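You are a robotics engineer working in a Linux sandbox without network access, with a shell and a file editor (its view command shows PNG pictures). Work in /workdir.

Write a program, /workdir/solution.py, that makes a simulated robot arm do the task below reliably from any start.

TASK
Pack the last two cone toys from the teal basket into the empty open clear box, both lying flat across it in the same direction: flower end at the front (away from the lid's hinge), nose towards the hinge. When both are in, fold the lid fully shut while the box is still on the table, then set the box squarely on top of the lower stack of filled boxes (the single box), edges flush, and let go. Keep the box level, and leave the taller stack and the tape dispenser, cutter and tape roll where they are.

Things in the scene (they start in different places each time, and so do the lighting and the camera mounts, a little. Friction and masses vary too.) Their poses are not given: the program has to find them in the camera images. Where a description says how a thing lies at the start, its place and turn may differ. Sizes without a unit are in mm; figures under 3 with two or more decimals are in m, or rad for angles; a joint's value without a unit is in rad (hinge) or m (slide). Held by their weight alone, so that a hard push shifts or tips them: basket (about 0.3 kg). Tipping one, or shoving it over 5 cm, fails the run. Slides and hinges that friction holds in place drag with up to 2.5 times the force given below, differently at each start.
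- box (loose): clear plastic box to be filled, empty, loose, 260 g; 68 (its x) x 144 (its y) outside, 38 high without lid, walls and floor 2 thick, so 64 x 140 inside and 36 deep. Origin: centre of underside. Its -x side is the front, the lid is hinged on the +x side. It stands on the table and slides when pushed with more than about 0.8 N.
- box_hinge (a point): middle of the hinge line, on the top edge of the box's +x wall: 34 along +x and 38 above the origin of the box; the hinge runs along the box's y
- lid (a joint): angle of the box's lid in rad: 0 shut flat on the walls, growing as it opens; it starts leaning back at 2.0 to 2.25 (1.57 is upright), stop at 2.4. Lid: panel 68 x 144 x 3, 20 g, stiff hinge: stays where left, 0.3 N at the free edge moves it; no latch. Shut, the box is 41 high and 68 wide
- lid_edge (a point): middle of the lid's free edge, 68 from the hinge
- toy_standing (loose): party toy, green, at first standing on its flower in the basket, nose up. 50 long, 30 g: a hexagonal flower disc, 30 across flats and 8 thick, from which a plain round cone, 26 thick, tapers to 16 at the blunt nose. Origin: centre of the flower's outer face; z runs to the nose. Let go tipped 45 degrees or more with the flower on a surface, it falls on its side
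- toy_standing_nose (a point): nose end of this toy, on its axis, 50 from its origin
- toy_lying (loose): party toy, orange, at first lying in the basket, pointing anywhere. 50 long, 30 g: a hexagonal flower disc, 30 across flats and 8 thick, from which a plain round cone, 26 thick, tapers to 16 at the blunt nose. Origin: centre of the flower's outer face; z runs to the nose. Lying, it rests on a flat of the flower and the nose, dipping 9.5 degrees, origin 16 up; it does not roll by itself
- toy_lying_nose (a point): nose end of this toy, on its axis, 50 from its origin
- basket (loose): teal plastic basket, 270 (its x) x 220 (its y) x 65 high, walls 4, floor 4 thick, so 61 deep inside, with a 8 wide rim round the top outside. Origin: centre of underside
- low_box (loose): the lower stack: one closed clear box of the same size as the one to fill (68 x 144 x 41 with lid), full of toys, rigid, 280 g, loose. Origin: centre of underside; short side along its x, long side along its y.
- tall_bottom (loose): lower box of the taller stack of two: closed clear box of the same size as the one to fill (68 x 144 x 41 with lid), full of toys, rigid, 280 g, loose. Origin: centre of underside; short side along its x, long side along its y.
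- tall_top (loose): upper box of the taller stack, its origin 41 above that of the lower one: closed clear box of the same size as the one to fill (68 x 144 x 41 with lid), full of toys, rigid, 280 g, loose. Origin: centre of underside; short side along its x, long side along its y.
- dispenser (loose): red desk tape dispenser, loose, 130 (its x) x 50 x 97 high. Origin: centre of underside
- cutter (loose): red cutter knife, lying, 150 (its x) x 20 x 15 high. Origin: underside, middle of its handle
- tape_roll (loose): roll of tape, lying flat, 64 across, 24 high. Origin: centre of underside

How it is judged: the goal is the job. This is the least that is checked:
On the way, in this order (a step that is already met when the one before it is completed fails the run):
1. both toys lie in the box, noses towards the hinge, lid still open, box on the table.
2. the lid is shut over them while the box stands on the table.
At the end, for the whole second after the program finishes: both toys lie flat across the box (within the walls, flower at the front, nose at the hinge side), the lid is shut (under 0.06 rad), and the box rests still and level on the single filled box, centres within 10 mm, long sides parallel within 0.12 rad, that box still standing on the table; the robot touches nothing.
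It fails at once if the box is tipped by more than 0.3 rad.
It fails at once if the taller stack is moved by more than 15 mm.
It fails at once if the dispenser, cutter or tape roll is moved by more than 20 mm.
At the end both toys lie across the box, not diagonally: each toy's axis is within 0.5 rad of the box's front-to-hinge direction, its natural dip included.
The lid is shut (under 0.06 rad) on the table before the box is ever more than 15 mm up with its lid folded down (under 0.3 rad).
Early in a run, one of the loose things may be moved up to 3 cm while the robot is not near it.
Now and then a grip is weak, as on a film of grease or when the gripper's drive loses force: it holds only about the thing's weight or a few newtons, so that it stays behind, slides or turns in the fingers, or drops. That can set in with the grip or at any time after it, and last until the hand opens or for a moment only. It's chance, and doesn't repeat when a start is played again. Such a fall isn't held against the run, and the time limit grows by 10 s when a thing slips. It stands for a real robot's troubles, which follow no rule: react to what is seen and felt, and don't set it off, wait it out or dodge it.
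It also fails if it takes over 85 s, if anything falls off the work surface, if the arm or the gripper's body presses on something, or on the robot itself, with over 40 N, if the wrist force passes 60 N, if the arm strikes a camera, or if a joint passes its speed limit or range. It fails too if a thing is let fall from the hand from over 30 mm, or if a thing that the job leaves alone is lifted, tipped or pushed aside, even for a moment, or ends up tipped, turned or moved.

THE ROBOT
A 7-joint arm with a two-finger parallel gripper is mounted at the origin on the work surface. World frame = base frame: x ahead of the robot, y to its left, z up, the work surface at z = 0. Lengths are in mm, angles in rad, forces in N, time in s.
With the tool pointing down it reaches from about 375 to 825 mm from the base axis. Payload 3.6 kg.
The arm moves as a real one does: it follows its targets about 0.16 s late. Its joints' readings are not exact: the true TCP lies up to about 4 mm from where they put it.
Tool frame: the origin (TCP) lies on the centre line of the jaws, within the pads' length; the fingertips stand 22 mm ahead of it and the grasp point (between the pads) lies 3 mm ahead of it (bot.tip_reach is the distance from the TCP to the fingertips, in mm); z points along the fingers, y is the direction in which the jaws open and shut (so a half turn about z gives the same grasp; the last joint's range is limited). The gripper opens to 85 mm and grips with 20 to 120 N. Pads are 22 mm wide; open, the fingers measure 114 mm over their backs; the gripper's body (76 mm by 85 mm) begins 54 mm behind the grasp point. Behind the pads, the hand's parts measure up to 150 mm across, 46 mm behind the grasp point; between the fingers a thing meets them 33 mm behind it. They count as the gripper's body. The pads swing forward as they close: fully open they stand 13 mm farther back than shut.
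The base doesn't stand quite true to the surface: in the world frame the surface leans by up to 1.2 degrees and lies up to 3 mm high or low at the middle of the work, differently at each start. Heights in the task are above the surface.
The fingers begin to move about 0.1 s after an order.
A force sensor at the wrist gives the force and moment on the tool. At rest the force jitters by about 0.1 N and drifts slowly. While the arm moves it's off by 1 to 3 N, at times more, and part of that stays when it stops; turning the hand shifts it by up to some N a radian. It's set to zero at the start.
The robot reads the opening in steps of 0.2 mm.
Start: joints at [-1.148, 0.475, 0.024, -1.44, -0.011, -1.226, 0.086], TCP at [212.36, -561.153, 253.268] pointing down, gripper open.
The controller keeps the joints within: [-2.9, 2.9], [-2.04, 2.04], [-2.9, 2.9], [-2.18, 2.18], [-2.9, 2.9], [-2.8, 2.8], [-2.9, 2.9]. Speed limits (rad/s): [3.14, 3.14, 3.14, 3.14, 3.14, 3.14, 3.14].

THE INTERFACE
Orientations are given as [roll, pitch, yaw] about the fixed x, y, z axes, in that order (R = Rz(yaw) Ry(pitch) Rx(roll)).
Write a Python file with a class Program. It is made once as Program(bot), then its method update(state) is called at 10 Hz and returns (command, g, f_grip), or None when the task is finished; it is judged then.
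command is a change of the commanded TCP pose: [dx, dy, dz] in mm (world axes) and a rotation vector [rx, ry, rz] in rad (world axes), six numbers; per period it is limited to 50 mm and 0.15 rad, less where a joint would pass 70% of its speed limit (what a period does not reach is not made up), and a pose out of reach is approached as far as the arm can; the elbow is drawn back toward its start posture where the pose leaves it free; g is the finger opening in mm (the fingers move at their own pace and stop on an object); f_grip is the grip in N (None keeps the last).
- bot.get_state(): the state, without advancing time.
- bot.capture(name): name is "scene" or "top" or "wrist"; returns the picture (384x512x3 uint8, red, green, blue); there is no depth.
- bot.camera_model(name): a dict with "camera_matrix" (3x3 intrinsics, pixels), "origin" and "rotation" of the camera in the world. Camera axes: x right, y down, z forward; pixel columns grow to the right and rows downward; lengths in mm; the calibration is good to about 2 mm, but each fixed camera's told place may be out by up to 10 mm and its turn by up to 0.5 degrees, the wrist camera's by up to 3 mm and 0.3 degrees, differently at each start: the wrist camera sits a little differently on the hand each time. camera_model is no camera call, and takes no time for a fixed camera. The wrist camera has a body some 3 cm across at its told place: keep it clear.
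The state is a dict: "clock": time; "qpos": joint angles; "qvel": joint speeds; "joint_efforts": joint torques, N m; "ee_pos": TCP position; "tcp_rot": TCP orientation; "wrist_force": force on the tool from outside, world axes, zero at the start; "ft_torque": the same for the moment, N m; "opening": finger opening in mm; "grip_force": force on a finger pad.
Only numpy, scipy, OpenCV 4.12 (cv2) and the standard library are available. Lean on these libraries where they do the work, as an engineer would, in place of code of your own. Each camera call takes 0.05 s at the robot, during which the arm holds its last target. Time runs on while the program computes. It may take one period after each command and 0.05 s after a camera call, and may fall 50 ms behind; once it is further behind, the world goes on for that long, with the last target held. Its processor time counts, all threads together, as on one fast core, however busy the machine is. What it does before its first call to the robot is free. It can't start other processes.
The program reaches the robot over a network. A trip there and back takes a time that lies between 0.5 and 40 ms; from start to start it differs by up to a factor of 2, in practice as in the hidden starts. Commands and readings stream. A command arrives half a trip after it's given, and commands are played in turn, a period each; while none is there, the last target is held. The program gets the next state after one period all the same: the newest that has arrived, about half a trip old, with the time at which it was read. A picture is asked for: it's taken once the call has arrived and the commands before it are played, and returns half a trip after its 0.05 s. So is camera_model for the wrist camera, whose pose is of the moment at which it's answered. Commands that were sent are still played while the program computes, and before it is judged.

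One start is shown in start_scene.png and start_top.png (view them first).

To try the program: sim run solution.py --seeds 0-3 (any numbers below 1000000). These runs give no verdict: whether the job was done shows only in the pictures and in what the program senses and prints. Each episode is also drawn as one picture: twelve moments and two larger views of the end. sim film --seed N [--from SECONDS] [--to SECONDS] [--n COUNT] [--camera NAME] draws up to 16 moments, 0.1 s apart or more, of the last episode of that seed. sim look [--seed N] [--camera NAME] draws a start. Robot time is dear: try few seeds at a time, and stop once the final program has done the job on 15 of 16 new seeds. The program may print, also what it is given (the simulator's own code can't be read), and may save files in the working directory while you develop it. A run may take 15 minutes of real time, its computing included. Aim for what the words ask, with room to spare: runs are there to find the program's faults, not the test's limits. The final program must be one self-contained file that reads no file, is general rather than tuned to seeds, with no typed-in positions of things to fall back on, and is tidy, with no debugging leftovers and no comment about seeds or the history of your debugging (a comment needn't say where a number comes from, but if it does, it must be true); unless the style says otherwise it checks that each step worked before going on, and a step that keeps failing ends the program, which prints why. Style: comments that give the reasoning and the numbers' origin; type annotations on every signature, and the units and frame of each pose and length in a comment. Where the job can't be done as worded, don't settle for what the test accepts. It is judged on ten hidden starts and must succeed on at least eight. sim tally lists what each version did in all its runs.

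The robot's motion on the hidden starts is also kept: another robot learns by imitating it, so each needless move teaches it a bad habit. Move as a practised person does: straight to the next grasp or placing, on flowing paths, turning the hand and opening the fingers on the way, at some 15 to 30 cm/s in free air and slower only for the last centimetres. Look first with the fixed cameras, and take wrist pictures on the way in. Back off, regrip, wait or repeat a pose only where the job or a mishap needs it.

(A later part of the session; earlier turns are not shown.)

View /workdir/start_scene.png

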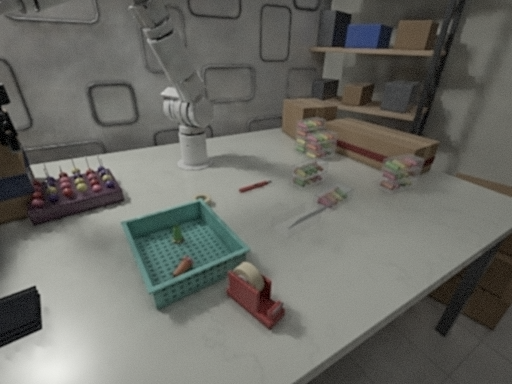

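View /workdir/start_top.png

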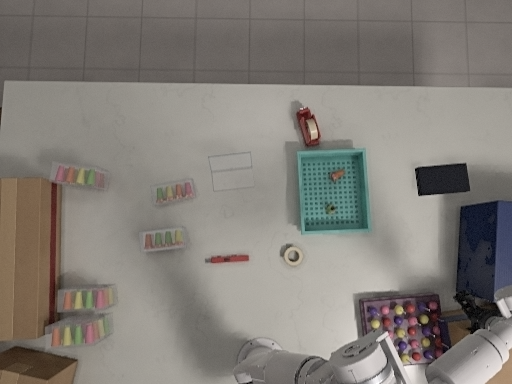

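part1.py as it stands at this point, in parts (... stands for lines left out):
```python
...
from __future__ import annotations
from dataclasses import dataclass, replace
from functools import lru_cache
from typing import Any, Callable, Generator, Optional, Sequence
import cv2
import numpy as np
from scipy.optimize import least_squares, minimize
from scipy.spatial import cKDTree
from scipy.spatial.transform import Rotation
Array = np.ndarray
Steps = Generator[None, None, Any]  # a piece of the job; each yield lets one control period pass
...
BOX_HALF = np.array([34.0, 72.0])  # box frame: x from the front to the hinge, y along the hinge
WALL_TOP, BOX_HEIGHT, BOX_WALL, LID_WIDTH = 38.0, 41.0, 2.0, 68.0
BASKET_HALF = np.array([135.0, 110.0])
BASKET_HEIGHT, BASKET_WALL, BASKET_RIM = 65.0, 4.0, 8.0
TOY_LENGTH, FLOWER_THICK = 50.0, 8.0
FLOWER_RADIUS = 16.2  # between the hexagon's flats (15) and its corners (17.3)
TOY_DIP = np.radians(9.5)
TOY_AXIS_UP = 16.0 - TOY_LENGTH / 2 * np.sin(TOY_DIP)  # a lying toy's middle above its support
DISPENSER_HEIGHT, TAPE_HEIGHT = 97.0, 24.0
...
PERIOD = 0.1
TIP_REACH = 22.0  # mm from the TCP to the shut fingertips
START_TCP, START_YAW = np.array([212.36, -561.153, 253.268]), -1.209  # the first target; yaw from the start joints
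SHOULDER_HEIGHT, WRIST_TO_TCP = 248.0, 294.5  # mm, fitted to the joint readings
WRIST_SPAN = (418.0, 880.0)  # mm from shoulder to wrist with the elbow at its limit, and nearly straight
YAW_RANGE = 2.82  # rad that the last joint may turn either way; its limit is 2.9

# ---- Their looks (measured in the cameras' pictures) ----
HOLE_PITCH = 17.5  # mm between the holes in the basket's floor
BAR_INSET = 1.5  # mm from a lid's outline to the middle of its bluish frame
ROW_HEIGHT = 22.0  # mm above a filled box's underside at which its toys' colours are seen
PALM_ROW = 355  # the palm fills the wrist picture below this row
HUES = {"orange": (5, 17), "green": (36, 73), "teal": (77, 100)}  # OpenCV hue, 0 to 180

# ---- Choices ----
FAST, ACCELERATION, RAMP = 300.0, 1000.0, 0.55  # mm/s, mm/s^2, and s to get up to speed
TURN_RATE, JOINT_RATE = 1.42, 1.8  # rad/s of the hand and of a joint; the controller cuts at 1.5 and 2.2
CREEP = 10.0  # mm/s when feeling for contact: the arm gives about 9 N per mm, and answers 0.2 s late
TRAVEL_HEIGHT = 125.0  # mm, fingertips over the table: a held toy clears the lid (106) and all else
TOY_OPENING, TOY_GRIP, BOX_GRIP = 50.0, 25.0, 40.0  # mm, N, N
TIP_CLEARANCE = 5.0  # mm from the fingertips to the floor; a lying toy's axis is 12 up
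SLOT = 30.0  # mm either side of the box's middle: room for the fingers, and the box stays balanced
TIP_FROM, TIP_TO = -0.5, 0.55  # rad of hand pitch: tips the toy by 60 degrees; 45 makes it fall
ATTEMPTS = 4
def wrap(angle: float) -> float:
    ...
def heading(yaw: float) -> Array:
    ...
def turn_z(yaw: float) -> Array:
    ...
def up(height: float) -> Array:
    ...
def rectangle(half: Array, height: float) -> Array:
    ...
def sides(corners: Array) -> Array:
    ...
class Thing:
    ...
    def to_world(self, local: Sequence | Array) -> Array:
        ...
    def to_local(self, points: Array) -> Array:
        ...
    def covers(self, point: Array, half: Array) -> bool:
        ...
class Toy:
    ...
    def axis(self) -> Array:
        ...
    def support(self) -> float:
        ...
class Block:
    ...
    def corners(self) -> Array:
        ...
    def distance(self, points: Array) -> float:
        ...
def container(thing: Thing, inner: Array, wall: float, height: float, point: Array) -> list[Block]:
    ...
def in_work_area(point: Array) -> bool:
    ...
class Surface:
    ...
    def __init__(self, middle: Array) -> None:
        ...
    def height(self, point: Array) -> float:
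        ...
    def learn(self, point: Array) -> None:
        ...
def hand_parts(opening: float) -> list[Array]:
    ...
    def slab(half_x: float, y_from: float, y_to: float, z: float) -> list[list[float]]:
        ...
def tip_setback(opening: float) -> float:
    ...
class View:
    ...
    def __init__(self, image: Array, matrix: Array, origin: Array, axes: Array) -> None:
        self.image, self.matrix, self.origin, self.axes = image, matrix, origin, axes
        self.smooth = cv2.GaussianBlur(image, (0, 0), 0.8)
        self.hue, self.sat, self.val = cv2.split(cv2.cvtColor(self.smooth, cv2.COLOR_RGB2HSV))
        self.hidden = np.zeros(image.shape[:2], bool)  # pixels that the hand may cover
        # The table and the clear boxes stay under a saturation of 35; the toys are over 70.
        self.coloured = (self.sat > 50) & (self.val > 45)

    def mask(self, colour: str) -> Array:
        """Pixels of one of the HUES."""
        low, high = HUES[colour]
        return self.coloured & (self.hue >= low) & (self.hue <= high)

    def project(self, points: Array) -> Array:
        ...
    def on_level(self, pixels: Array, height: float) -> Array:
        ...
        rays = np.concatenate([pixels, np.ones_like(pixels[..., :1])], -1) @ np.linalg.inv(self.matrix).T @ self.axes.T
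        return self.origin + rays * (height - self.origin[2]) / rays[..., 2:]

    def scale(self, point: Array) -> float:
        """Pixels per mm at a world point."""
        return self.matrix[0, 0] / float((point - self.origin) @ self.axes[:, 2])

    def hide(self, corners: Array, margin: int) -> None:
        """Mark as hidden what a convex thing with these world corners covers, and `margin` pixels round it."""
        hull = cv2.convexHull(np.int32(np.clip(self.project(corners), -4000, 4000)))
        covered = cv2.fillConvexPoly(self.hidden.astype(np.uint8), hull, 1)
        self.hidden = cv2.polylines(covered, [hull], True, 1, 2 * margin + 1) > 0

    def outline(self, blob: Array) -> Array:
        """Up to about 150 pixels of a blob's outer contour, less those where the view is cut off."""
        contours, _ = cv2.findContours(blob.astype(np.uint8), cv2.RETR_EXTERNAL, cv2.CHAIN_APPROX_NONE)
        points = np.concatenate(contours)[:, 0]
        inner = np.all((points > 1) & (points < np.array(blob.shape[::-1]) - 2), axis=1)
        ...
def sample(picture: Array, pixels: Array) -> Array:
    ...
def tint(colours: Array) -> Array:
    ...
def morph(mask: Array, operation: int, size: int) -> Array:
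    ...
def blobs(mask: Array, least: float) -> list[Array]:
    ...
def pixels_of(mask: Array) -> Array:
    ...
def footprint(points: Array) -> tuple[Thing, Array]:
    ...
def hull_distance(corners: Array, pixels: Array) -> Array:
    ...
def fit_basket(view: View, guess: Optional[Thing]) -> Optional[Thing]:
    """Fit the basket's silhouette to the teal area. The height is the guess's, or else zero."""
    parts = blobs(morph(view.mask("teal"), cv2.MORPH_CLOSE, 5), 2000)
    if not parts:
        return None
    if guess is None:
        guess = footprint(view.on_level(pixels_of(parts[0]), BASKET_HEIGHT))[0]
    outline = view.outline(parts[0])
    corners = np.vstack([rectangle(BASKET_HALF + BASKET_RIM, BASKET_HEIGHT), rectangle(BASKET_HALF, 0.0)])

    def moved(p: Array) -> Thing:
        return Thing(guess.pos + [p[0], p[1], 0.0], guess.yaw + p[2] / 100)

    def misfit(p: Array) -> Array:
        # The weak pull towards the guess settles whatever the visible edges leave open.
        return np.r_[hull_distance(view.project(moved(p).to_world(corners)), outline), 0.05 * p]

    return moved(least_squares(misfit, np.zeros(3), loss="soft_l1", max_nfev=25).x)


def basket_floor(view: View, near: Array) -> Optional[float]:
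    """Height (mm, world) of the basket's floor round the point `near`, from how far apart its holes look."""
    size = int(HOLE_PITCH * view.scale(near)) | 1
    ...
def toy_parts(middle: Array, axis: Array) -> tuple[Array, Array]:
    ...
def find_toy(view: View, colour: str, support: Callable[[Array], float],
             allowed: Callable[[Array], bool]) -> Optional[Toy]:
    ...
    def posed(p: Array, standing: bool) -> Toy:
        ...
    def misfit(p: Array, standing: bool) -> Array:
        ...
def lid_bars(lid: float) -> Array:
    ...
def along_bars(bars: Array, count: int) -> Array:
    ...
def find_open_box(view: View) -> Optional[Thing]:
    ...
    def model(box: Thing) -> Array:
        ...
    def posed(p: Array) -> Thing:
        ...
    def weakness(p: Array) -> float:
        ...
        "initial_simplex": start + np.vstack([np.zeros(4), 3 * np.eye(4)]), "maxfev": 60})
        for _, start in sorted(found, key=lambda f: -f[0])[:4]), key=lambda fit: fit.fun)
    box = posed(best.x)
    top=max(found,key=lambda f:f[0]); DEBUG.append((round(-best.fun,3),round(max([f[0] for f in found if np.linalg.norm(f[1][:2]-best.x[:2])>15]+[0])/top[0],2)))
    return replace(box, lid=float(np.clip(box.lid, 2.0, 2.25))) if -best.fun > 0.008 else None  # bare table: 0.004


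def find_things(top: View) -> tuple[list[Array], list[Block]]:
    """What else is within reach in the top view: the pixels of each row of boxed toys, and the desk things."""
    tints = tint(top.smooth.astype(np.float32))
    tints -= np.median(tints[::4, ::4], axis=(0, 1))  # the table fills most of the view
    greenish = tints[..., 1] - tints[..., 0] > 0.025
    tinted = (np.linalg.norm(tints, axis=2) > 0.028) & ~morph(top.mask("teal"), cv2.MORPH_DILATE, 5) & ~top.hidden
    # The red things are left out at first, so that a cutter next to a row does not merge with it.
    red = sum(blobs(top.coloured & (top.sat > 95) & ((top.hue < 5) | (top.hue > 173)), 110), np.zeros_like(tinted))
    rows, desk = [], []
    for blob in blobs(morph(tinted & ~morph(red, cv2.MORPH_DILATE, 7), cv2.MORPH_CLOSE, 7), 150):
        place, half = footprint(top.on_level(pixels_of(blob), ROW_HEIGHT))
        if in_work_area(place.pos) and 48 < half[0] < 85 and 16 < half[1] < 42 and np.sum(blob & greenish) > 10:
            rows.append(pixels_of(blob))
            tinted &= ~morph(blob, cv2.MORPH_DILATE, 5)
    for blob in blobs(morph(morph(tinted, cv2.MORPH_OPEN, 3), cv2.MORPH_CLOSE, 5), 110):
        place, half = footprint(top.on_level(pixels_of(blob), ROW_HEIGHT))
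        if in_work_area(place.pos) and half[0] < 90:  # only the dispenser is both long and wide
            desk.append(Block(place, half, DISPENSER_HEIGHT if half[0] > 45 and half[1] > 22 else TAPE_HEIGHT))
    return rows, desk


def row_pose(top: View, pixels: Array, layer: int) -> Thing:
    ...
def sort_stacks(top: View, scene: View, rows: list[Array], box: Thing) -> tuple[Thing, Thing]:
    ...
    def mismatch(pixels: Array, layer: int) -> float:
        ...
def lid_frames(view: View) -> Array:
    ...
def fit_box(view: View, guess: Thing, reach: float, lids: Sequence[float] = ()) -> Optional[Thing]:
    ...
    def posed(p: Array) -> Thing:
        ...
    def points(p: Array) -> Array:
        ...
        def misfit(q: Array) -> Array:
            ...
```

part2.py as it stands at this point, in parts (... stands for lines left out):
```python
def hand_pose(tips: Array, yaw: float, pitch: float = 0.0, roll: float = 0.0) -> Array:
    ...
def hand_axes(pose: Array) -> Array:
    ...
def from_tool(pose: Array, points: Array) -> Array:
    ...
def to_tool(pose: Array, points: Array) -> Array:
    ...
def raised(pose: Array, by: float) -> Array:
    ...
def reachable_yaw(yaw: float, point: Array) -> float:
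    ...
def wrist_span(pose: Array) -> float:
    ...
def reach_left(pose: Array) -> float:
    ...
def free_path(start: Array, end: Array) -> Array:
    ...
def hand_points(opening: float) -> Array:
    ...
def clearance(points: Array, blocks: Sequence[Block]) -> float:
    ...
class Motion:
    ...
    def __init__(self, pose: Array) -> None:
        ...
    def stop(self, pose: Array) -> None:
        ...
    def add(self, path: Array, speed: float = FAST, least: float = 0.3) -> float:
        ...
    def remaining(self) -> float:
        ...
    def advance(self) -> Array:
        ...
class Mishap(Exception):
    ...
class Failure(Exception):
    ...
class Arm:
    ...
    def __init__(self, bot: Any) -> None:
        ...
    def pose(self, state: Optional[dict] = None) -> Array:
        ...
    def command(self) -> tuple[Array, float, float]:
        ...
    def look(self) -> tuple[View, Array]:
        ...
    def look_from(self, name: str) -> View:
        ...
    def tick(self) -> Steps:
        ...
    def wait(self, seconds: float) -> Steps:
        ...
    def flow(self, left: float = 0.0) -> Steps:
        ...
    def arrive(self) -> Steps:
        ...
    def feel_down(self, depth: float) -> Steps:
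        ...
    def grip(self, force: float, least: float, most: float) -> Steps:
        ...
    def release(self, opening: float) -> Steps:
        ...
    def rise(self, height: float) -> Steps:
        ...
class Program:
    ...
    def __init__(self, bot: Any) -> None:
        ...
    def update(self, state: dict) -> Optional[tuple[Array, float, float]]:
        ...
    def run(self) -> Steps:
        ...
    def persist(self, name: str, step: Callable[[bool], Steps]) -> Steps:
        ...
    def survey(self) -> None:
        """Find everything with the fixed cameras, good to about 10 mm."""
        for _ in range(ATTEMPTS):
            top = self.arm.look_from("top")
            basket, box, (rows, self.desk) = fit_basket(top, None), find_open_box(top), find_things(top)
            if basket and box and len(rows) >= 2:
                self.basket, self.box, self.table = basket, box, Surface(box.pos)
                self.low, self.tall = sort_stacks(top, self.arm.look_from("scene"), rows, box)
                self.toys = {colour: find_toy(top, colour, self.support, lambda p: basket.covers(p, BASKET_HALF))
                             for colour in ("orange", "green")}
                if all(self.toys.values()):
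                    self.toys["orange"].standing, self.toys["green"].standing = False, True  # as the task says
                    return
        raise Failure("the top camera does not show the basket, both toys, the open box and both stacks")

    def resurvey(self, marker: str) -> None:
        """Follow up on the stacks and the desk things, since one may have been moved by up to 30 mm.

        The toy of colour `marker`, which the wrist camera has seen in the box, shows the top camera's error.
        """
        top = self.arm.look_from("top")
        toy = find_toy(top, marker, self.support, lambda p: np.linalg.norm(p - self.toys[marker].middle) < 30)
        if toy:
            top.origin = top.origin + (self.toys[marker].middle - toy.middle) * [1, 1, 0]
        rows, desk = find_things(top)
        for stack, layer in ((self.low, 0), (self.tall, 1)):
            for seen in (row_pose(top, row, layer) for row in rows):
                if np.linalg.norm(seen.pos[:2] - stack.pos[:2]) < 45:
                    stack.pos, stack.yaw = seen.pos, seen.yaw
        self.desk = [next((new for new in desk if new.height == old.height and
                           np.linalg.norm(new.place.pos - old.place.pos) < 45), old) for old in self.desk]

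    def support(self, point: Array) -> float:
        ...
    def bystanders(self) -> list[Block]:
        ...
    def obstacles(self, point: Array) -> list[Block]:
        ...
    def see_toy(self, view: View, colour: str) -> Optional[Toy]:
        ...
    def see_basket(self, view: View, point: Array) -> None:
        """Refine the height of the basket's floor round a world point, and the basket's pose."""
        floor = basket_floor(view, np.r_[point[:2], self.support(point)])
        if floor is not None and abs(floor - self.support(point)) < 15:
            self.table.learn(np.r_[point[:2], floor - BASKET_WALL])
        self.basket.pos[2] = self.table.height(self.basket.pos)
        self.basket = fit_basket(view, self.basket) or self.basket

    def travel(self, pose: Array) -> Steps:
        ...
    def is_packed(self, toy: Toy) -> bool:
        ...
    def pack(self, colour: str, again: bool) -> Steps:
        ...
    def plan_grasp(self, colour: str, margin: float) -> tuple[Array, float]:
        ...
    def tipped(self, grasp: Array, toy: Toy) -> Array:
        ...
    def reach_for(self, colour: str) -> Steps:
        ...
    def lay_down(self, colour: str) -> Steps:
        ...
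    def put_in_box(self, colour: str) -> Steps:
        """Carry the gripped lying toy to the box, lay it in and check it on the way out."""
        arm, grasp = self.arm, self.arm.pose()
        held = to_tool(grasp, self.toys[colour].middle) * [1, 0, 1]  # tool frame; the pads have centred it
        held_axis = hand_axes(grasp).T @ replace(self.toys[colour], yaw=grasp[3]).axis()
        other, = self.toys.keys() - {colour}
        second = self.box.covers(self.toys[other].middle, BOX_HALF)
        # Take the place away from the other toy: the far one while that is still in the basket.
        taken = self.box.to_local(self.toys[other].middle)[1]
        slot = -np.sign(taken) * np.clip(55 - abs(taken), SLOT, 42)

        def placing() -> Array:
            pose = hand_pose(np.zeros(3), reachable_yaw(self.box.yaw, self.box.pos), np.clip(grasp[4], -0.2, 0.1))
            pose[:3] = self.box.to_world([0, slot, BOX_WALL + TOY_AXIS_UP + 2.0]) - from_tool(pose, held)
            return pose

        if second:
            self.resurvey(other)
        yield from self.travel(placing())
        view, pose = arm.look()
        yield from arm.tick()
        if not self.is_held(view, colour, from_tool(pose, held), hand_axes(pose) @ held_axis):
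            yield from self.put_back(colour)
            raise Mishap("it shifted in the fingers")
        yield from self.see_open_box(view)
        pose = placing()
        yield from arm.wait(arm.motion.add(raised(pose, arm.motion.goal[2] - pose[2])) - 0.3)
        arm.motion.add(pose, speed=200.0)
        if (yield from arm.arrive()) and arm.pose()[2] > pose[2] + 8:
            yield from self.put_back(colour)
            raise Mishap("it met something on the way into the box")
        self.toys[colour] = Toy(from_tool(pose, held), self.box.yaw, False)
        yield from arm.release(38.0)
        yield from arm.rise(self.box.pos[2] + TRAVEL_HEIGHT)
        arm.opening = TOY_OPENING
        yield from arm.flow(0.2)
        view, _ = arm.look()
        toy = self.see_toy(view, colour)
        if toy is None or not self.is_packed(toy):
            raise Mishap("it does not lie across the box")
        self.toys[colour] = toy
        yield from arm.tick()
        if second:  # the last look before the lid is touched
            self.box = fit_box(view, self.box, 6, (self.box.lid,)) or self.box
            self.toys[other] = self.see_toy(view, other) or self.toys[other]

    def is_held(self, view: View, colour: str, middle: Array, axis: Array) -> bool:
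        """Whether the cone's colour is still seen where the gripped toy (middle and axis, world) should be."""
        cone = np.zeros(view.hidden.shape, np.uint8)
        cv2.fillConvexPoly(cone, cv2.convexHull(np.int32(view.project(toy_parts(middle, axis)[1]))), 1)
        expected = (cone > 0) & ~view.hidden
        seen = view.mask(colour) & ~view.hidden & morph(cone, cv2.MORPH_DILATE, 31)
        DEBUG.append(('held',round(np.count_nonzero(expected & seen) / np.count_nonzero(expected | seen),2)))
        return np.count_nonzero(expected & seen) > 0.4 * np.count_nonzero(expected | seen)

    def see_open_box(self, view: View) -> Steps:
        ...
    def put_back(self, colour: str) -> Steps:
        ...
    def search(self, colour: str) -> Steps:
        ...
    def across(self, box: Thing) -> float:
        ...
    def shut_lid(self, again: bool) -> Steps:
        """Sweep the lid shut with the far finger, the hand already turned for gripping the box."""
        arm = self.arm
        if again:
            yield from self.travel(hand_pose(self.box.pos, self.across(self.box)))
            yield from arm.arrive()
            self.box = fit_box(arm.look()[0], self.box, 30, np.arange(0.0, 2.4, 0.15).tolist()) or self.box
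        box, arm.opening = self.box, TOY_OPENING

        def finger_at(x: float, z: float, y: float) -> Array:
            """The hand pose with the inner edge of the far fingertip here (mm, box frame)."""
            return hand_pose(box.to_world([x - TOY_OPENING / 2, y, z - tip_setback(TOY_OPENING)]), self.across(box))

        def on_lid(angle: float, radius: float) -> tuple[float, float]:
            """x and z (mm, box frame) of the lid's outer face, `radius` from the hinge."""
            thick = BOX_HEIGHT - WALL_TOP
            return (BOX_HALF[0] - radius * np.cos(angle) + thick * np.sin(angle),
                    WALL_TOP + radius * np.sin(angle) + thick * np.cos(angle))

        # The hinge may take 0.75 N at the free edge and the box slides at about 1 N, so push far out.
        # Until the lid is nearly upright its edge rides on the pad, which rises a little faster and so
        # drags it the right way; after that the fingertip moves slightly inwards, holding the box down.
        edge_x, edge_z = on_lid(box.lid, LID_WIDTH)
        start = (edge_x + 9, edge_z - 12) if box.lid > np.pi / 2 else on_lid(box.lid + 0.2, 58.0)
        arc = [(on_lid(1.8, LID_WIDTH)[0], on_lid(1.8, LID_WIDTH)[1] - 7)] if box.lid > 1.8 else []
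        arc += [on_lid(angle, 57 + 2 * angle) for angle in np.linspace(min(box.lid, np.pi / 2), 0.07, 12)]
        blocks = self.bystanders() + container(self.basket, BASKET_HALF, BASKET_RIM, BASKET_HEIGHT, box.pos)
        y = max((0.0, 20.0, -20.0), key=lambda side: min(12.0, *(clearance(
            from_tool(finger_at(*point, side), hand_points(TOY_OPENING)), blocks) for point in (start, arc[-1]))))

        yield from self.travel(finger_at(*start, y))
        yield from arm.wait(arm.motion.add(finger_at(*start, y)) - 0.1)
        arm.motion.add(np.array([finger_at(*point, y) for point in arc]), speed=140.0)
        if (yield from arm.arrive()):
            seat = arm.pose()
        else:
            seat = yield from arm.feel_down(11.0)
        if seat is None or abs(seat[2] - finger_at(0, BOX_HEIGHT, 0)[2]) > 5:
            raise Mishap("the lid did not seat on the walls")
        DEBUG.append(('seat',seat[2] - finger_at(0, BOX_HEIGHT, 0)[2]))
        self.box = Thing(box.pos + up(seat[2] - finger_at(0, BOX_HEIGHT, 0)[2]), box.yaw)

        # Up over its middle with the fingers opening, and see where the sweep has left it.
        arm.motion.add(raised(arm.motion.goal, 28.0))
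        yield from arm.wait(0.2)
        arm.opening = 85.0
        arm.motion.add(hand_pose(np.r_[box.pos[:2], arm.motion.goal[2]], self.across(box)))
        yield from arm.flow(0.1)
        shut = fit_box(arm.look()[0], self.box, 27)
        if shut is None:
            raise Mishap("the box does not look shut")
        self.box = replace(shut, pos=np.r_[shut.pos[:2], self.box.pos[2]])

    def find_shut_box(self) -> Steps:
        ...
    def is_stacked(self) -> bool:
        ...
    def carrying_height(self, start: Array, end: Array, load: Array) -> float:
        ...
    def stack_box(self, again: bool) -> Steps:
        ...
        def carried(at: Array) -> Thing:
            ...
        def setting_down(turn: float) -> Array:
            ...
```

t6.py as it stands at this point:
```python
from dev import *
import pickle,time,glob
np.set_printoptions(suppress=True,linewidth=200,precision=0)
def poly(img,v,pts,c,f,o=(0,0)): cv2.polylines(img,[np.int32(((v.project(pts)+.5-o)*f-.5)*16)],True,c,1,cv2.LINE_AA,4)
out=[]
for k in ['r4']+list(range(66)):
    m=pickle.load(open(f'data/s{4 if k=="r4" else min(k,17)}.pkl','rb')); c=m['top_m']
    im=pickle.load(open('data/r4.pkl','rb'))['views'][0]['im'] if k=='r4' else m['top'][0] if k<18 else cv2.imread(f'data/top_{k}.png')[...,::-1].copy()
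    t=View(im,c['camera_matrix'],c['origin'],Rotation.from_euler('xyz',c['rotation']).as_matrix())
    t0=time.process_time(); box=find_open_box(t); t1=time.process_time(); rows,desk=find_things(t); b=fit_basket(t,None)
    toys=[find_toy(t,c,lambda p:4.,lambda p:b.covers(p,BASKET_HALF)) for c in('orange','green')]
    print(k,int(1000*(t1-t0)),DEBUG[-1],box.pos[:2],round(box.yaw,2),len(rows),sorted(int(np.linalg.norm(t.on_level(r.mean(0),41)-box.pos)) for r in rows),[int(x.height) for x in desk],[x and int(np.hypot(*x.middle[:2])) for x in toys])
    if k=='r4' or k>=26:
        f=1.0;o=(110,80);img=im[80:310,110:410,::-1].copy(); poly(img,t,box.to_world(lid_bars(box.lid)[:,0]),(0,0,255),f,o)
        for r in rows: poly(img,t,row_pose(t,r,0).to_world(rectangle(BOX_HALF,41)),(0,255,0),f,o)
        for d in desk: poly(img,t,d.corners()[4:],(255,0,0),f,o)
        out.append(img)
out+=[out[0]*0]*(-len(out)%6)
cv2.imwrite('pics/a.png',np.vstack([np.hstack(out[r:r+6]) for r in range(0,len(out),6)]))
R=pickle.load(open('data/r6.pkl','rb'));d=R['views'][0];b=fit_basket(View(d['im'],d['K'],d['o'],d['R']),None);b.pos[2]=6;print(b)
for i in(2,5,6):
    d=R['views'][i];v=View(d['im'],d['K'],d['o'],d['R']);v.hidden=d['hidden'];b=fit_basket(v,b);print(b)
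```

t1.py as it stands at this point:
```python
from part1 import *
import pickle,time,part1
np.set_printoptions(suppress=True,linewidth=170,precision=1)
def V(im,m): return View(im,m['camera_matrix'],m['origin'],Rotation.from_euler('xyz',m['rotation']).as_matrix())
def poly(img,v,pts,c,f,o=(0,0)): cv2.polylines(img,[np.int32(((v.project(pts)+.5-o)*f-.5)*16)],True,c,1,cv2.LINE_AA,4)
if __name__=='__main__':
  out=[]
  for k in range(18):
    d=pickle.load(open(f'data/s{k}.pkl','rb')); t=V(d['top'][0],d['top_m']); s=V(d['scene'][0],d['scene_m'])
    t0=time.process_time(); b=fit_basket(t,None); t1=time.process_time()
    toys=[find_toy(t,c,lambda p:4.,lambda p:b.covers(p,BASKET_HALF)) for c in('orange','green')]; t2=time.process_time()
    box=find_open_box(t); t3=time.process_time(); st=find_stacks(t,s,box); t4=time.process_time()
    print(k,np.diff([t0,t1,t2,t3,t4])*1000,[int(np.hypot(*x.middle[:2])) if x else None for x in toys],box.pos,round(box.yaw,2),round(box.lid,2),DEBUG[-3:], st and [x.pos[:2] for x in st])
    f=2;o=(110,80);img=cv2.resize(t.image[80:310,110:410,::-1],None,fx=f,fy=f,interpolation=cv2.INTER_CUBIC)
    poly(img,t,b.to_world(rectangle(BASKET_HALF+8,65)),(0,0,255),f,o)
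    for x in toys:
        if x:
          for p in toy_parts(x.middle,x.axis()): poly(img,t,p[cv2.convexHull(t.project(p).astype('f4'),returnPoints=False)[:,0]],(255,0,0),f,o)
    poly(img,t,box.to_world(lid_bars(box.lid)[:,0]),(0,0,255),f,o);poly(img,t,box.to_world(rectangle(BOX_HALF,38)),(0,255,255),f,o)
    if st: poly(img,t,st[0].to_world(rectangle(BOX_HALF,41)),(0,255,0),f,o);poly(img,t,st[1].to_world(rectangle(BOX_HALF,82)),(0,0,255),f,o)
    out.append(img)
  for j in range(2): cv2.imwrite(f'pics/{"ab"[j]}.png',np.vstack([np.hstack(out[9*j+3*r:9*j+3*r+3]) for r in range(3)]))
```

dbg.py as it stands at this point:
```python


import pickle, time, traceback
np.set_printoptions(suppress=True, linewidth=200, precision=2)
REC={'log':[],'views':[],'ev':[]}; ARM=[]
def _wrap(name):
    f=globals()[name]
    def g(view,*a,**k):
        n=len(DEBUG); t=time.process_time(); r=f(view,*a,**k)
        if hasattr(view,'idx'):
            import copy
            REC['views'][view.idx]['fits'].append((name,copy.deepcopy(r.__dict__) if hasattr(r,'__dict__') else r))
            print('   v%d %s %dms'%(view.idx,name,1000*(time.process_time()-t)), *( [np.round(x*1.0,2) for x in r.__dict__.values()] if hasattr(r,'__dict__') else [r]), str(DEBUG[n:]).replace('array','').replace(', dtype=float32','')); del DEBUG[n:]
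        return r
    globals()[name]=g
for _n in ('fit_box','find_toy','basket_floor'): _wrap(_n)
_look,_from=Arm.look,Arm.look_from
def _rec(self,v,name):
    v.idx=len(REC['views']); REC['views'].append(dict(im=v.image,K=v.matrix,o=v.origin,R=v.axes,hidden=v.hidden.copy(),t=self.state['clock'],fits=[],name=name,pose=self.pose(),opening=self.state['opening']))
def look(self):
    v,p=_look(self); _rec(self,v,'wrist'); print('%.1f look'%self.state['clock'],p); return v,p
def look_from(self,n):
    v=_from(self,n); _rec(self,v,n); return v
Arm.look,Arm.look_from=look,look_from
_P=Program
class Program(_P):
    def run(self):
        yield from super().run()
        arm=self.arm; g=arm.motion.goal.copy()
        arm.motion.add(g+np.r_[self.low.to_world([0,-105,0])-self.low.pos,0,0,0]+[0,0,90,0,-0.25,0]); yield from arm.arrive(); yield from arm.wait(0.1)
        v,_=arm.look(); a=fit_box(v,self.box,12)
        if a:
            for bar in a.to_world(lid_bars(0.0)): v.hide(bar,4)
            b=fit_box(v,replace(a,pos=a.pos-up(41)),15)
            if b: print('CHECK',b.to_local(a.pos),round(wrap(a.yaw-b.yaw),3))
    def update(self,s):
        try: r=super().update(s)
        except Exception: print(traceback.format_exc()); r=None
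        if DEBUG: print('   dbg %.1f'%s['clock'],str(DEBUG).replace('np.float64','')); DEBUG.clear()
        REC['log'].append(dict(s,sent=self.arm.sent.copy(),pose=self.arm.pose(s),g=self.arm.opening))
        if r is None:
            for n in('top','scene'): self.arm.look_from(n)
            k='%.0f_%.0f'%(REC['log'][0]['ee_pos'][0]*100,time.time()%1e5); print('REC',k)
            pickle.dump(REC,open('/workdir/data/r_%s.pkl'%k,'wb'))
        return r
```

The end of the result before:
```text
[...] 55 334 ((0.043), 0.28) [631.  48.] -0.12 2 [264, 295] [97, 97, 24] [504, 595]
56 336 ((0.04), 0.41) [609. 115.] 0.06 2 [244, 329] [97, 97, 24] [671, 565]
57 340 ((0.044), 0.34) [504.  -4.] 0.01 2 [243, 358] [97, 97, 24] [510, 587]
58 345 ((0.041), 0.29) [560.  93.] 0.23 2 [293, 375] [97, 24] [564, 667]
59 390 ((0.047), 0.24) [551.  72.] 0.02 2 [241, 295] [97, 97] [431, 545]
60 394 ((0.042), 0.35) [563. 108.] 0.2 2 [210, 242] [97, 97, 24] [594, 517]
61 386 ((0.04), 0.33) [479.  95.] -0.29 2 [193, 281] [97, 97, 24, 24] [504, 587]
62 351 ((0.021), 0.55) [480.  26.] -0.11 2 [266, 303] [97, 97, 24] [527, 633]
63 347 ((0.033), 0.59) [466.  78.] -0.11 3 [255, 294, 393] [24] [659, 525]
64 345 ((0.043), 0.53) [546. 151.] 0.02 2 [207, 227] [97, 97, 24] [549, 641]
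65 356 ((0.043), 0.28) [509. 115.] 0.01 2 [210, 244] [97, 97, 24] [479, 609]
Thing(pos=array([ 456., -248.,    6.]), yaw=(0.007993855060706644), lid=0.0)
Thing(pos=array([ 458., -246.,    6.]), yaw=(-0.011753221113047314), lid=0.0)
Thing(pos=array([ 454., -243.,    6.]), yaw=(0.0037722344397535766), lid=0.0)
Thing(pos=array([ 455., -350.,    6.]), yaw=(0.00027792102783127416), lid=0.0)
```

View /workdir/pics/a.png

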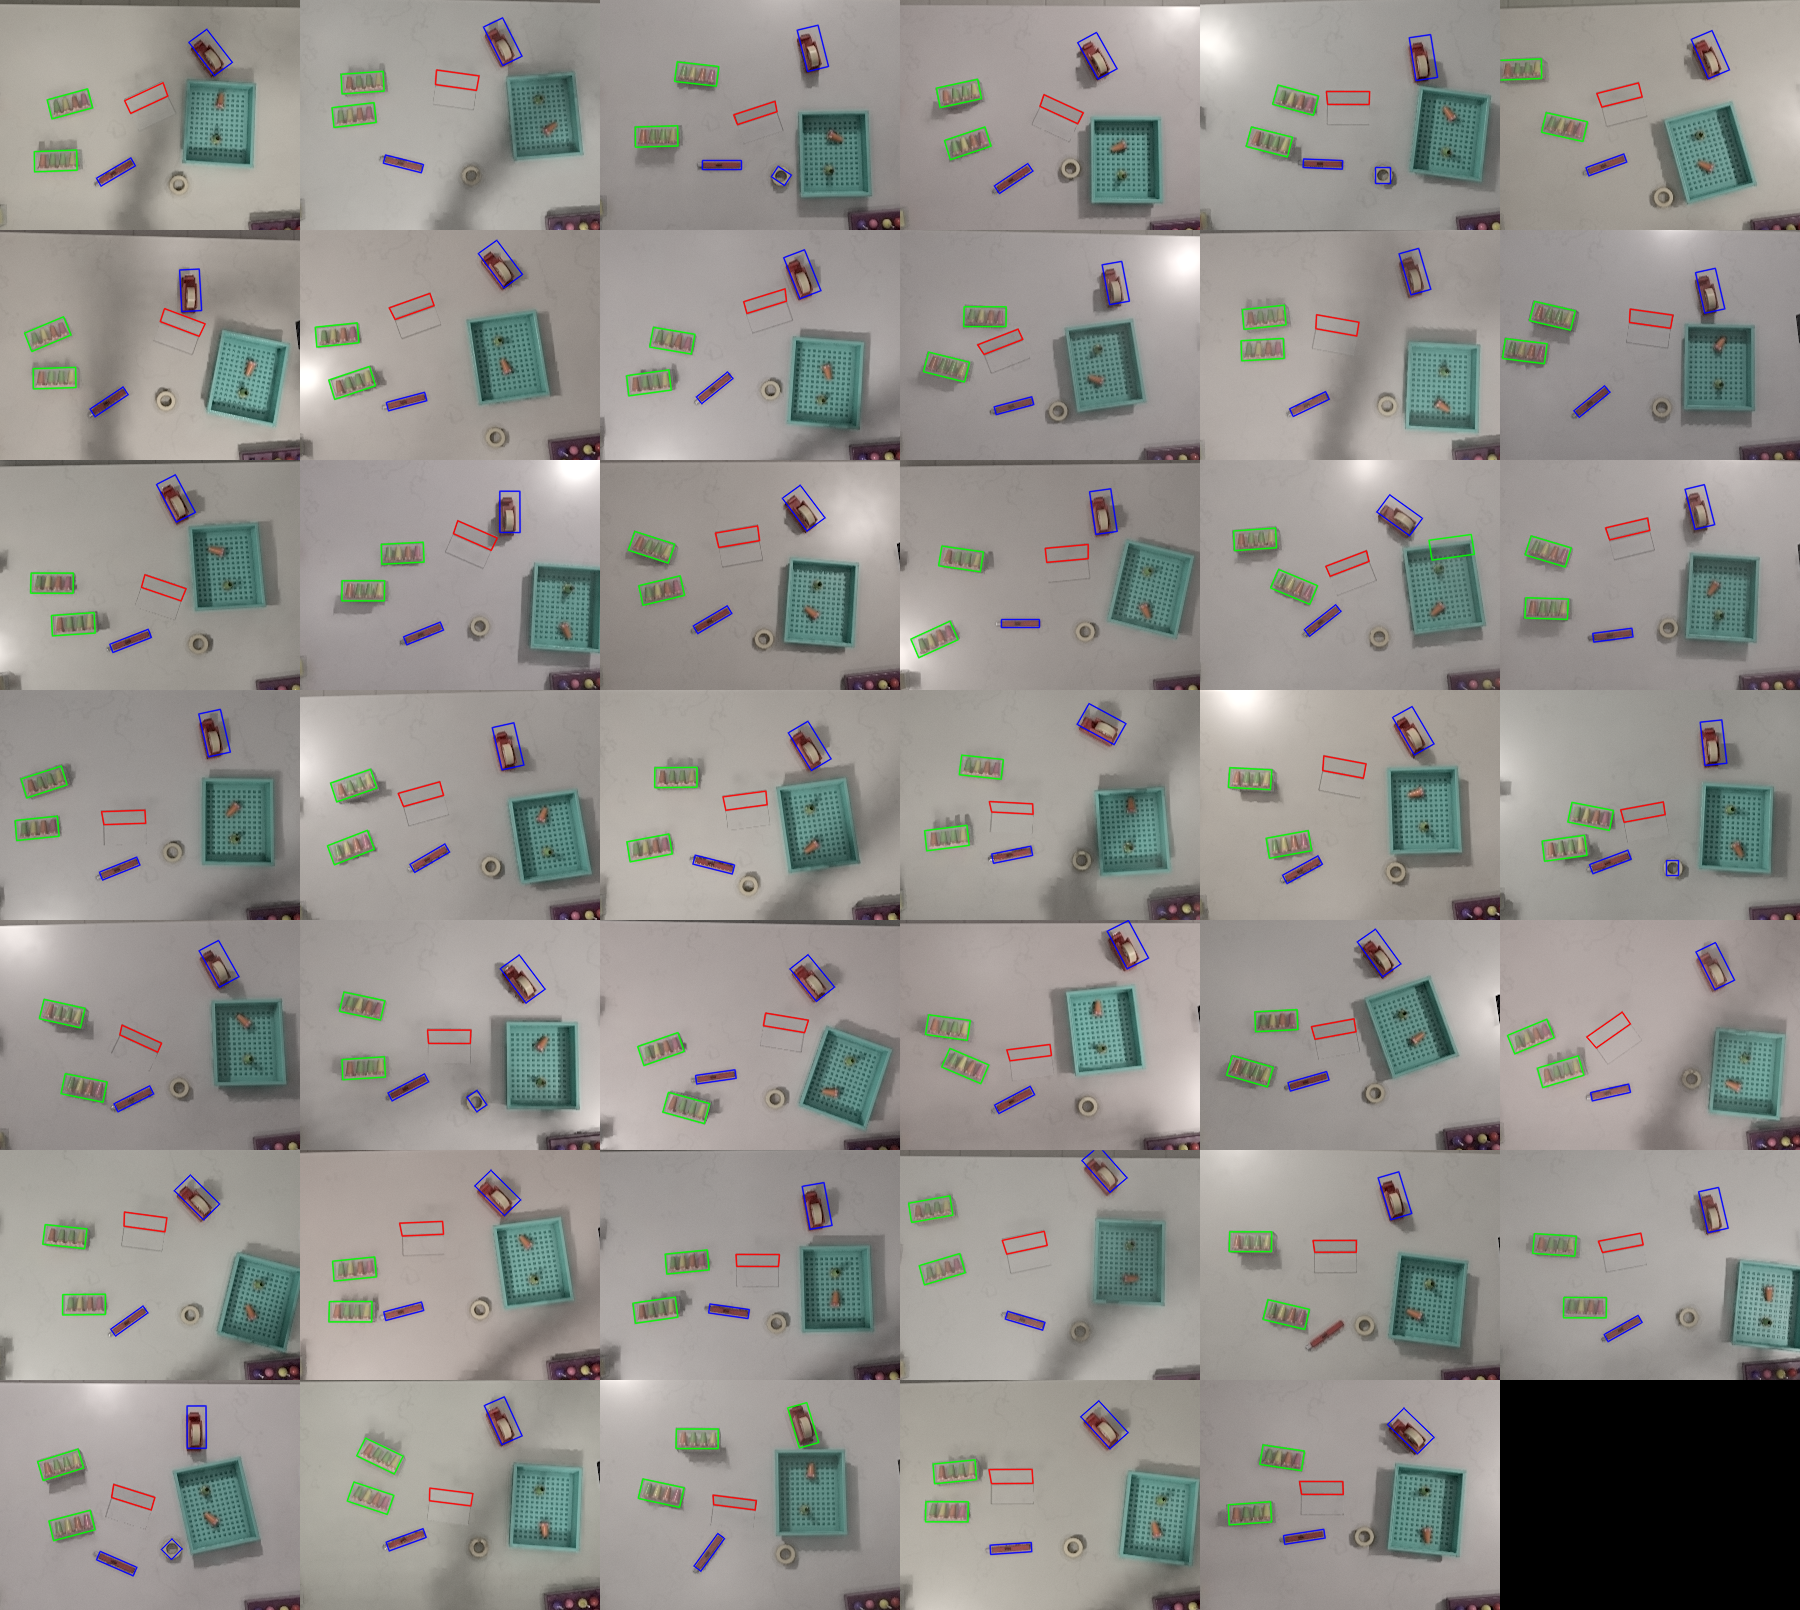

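```bash
cd /workdir; python3 - <<'E'
s=open('part1.py').read()
s=s.replace('''HUES = {"orange": (5, 17), "green": (36, 73), "teal": (77, 100)}  # OpenCV hue, 0 to 180''',
'''# OpenCV hue from and to (0 to 180), and least saturation. Glare pales the basket. From far above, the
# standing toy's green blurs with its flower into olive.
COLOURS = {"orange": (5, 17, 50), "green": (36, 73, 50), "teal": (77, 98, 32), "olive": (18, 75, 40)}''')
s=s.replace('''        """Pixels of one of the HUES."""
        low, high = HUES[colour]
        return self.coloured & (self.hue >= low) & (self.hue <= high)''','''        """Pixels of one of the COLOURS."""
        low, high, saturation = COLOURS[colour]
        return (self.hue >= low) & (self.hue <= high) & (self.sat > saturation) & (self.val > 35)''')
s=s.replace('''    return moved(least_squares(misfit, np.zeros(3), loss="soft_l1", max_nfev=25).x)''','''    fit = least_squares(misfit, np.zeros(3), loss="soft_l1", max_nfev=25)
    DEBUG.append(('basket',fit.x.round(),np.median(np.abs(fit.fun)).round(1),len(outline)))
    return moved(fit.x) if np.median(np.abs(fit.fun)) < 4.0 and np.abs(fit.x).max() < 55 else None''')
s=s.replace('''def find_things(top: View) ->''','''def find_things(top: View, basket: Thing) ->''')
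s=s.replace('''    tinted = (np.linalg.norm(tints, axis=2) > 0.028) & ~morph(top.mask("teal"), cv2.MORPH_DILATE, 5) & ~top.hidden
''','''    tinted = (np.linalg.norm(tints, axis=2) > 0.028) & ~morph(top.mask("teal"), cv2.MORPH_DILATE, 7)
    tinted &= ~top.region(Block(basket, BASKET_HALF + BASKET_RIM, BASKET_HEIGHT).corners(), 3)
''')
s=s.replace('''    def hide(self, corners: Array, margin: int) -> None:
        """Mark as hidden what a convex thing with these world corners covers, and `margin` pixels round it."""
        hull = cv2.convexHull(np.int32(np.clip(self.project(corners), -4000, 4000)))
        covered = cv2.fillConvexPoly(self.hidden.astype(np.uint8), hull, 1)
        self.hidden = cv2.polylines(covered, [hull], True, 1, 2 * margin + 1) > 0
''','''    def region(self, corners: Array, margin: int) -> Array:
        """The pixels that a convex thing with these world corners (mm) covers, and `margin` pixels round them."""
        hull = cv2.convexHull(np.int32(np.clip(self.project(corners), -4000, 4000)))
        covered = cv2.fillConvexPoly(np.zeros(self.hidden.shape, np.uint8), hull, 1)
        return cv2.polylines(covered, [hull], True, 1, 2 * margin + 1) > 0

    def hide(self, corners: Array, margin: int) -> None:
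        """Leave a region out of all further searches in this view."""
        self.hidden |= self.region(corners, margin)
''')
s=s.replace("# pixels that the hand may cover","# pixels to ignore, such as those the hand may cover")
s=s.replace("and np.sum(blob & greenish) > 10:","and np.sum(blob & greenish) > 20:")
open('part1.py','w').write(s)
s=open('part2.py').read()
a=s.index("            basket, box, (rows, self.desk)"); b=s.index("    def resurvey(")
s=s[:a]+'''            self.basket, self.box = fit_basket(top, None), find_open_box(top)
            if not (self.basket and self.box):
                continue
            self.table = Surface(self.box.pos)
            rows, self.desk = find_things(top, self.basket)
            lying = find_toy(top, "orange", self.support, lambda p: self.basket.covers(p, BASKET_HALF))
            standing = lying and find_toy(top, "olive", self.support, lambda p: (
                self.basket.covers(p, BASKET_HALF - 20) and np.linalg.norm(p - lying.middle) > 35))
            if standing and len(rows) >= 2:
                self.toys = {"orange": replace(lying, standing=False), "green": replace(standing, standing=True)}
                self.low, self.tall = sort_stacks(top, self.arm.look_from("scene"), rows, self.box)
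                return
        raise Failure("the top camera does not show the basket, both toys, the open box and both stacks")

'''+s[b:]
s=s.replace("rows, desk = find_things(top)","rows, desk = find_things(top, self.basket)")
s=s.replace('''        self.basket = fit_basket(view, self.basket) or self.basket''','''        if view.origin[2] > self.basket.pos[2] + 220:  # from lower down too little of the rim shows
            self.basket = fit_basket(view, self.basket) or self.basket''')
s=s.replace('''        cone = np.zeros(view.hidden.shape, np.uint8)
        cv2.fillConvexPoly(cone, cv2.convexHull(np.int32(view.project(toy_parts(middle, axis)[1]))), 1)
        expected = (cone > 0) & ~view.hidden
        seen = view.mask(colour) & ~view.hidden & morph(cone, cv2.MORPH_DILATE, 31)
''','''        cone = toy_parts(middle, axis)[1]
        expected, seen = view.region(cone, 0) & ~view.hidden, view.region(cone, 15) & view.mask(colour) & ~view.hidden
''').replace("> 0.4 * np.count_nonzero(expected | seen)","> 0.45 * np.count_nonzero(expected | seen)  # normally over 0.7")
s=s.replace("max((0.0, 20.0, -20.0), key=lambda side: min(12.0,","max((0.0, 20.0, -20.0, 40.0, -40.0), key=lambda side: min(10.0,")
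s=s.replace('''            self.box = fit_box(view, self.box, 6, (self.box.lid,)) or self.box
''','''            box = fit_box(view, self.box, 6, (self.box.lid,)) or self.box
            self.box = replace(box, pos=np.r_[box.pos[:2], self.box.pos[2]])  # from so near, heights read 2 mm high
''')
s=s.replace("if seat is None or abs(seat[2] - finger_at(0, BOX_HEIGHT, 0)[2]) > 5:","if seat is None or seat[2] - finger_at(0, BOX_HEIGHT, 0)[2] > 3.5:  # 0.06 rad")
open('part2.py','w').write(s)
s=open('t6.py').read()
s=s.replace("rows,desk=find_things(t); b=fit_basket(t,None)","b=fit_basket(t,None);rows,desk=find_things(t,b)").replace("for c in('orange','green')]","for c in('orange',)];toys.append(find_toy(t,'olive',lambda p:4.,lambda p:b.covers(p,BASKET_HALF-20) and np.linalg.norm(p-toys[0].middle)>35))").replace("DEBUG[-1],box.pos[:2],round(box.yaw,2)","DEBUG[-1][2]")
s=s.replace("print(b)\n","print(b,DEBUG[-1])\n").replace("b=fit_basket(v,b);","b=fit_basket(v,b) or b;")
open('t6.py','w').write(s)
s=open('dbg.py').read()
a=s.index("    def run(self):"); b=s.index("    def update(self,s)")
s=s[:a]+s[b:]
open('dbg.py','w').write(s)
E
cat part1.py part2.py > dev.py;OMP_NUM_THREADS=1 python3 t6.py | sed 's/np.float..//g' | paste - -
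```

```text
r4 447 0.6 2 [288, 365] [97, 97, 24] [661, 530]	0 468 0.3 2 [202, 237] [97, 97, 24] [514, 429]
1 496 0.3 2 [192, 306] [97, 97, 24] [528, 430]	2 472 0.3 2 [234, 344] [97, 97, 24] [592, 492]
3 475 0.3 2 [309, 412] [97, 97, 24, 24] [637, 527]	4 458 0.6 2 [288, 366] [97, 97, 24] [661, 530]
5 390 0.3 2 [200, 253] [97, 97, 24, 24] [486, 582]	6 347 0.4 2 [262, 350] [97, 24] [453, 570]
7 380 0.5 2 [185, 286] [97, 97, 24] [620, 514]	8 430 0.5 2 [248, 267] [97, 97, 24] [568, 658]
9 354 0.3 2 [363, 404] [97, 97, 24] [604, 718]	10 343 0.3 2 [285, 291] [97, 97, 24] [647, 513]
11 333 0.5 2 [260, 301] [97, 97, 24] [606, 676]	12 344 0.4 2 [220, 313] [97, 97, 24] [645, 527]
13 345 0.3 2 [228, 236] [97, 24] [691, 618]	14 346 0.3 2 [236, 270] [97, 97, 24, 24] [495, 612]
15 343 0.7 2 [337, 341] [97, 24] [546, 675]	16 349 0.3 2 [266, 286] [97, 97, 24] [629, 520]
17 348 0.4 2 [369, 375] [97, 24] [590, 665]	18 338 0.8 2 [296, 375] [97, 97, 24] [530, 635]
19 341 1.1 2 [318, 397] [97, 97, 24] [416, 498]	20 324 1.6 2 [301, 330] [97, 24] [485, 577]
21 326 0.8 2 [378, 497] [97, 97, 24] [564, 653]	22 339 0.3 2 [233, 359] [97, 97, 24, 24] [564, 659]
23 331 1.0 2 [359, 411] [97, 97, 24] [630, 517]	24 339 0.8 2 [380, 384] [97, 97, 24, 24] [623, 498]
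25 337 1.0 2 [312, 374] [97, 24] [544, 468]	26 337 1.3 2 [314, 343] [97, 24] [597, 665]
27 333 0.8 2 [283, 349] [97, 97, 24, 24] [546, 439]	28 335 0.6 2 [296, 337] [97, 97, 24] [489, 412]
29 342 0.5 2 [186, 279] [97, 97, 24, 24] [639, 523]	30 324 0.4 2 [208, 380] [97, 97, 24] [412, 501]
31 322 1.2 2 [427, 431] [97, 97, 24] [570, 487]	32 326 0.4 2 [276, 300] [97, 97, 24] [503, 579]
33 356 0.3 2 [338, 460] [97, 97, 24] [519, 426]	34 329 1.2 2 [156, 206] [97, 24] [452, 552]
35 348 0.3 2 [242, 251] [97, 24, 24] [451, 547]	36 333 0.6 2 [331, 417] [97, 24] [595, 467]
37 317 0.4 2 [290, 361] [97, 97, 24] [665, 568]	38 329 0.9 2 [223, 376] [97, 24] [521, 633]
39 331 1.1 2 [293, 303] [97, 97, 24] [461, 554]	40 327 0.9 2 [363, 500] [97, 24] [527, 642]
41 343 0.4 2 [203, 357] [97, 24] [514, 635]	42 351 0.8 2 [283, 357] [97, 24] [540, 464]
43 471 0.4 2 [295, 325] [97, 97, 24] [595, 510]	44 463 0.3 2 [259, 279] [97, 97, 24] [593, 499]
45 374 0.3 2 [279, 342] [97, 97, 24] [448, 563]	46 342 0.6 2 [217, 221] [97, 97, 24] [605, 473]
47 337 0.3 2 [267, 306] [97, 97, 24] [624, 528]	48 337 0.4 2 [194, 281] [97, 97, 24, 24] [487, 590]
49 342 0.3 2 [204, 277] [97, 24] [670, 563]	50 345 0.2 2 [289, 336] [97, 97, 24, 24] [596, 485]
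51 348 1.0 2 [392, 408] [97, 97, 24] [436, 561]	52 329 0.9 2 [223, 314] [97, 97, 24] [654, 524]
53 328 0.7 2 [223, 304] [97, 97, 24] [577, 637]	54 334 1.3 2 [217, 298] [97, 24] [461, 558]
55 346 1.1 2 [264, 295] [97, 97, 24] [504, 595]	56 345 1.1 2 [244, 329] [97, 97, 24] [671, 565]
57 328 0.4 2 [243, 358] [97, 97, 24] [510, 588]	58 328 1.0 2 [293, 375] [97, 24] [564, 665]
59 340 0.2 2 [241, 295] [97, 97] [431, 545]	60 330 1.5 2 [210, 242] [97, 97, 24] [594, 517]
61 333 0.8 2 [193, 281] [97, 97, 24, 24] [504, 587]	62 322 1.0 2 [266, 303] [97, 97, 24] [527, 632]
63 323 0.5 2 [255, 294] [97, 24] [659, 524]	64 315 0.2 2 [207, 227] [97, 97, 24] [549, 641]
65 323 0.3 2 [210, 244] [97, 97, 24] [479, 608]	Thing(pos=array([ 454., -248.,    6.]), yaw=(0.009402838385674312), lid=0.0) ('basket', array([ 0., -1., -1.]), (0.4), 102)
Thing(pos=array([ 457., -245.,    6.]), yaw=(-0.01050450072754756), lid=0.0) ('basket', array([ 3.,  2., -2.]), (0.3), 116)	Thing(pos=array([ 455., -243.,    6.]), yaw=(0.004189869361925466), lid=0.0) ('basket', array([-2.,  2.,  1.]), (0.6), 124)
Thing(pos=array([ 455., -244.,    6.]), yaw=(-0.0012713251883115142), lid=0.0) ('basket', array([ 0., -1., -1.]), (0.3), 135)
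```

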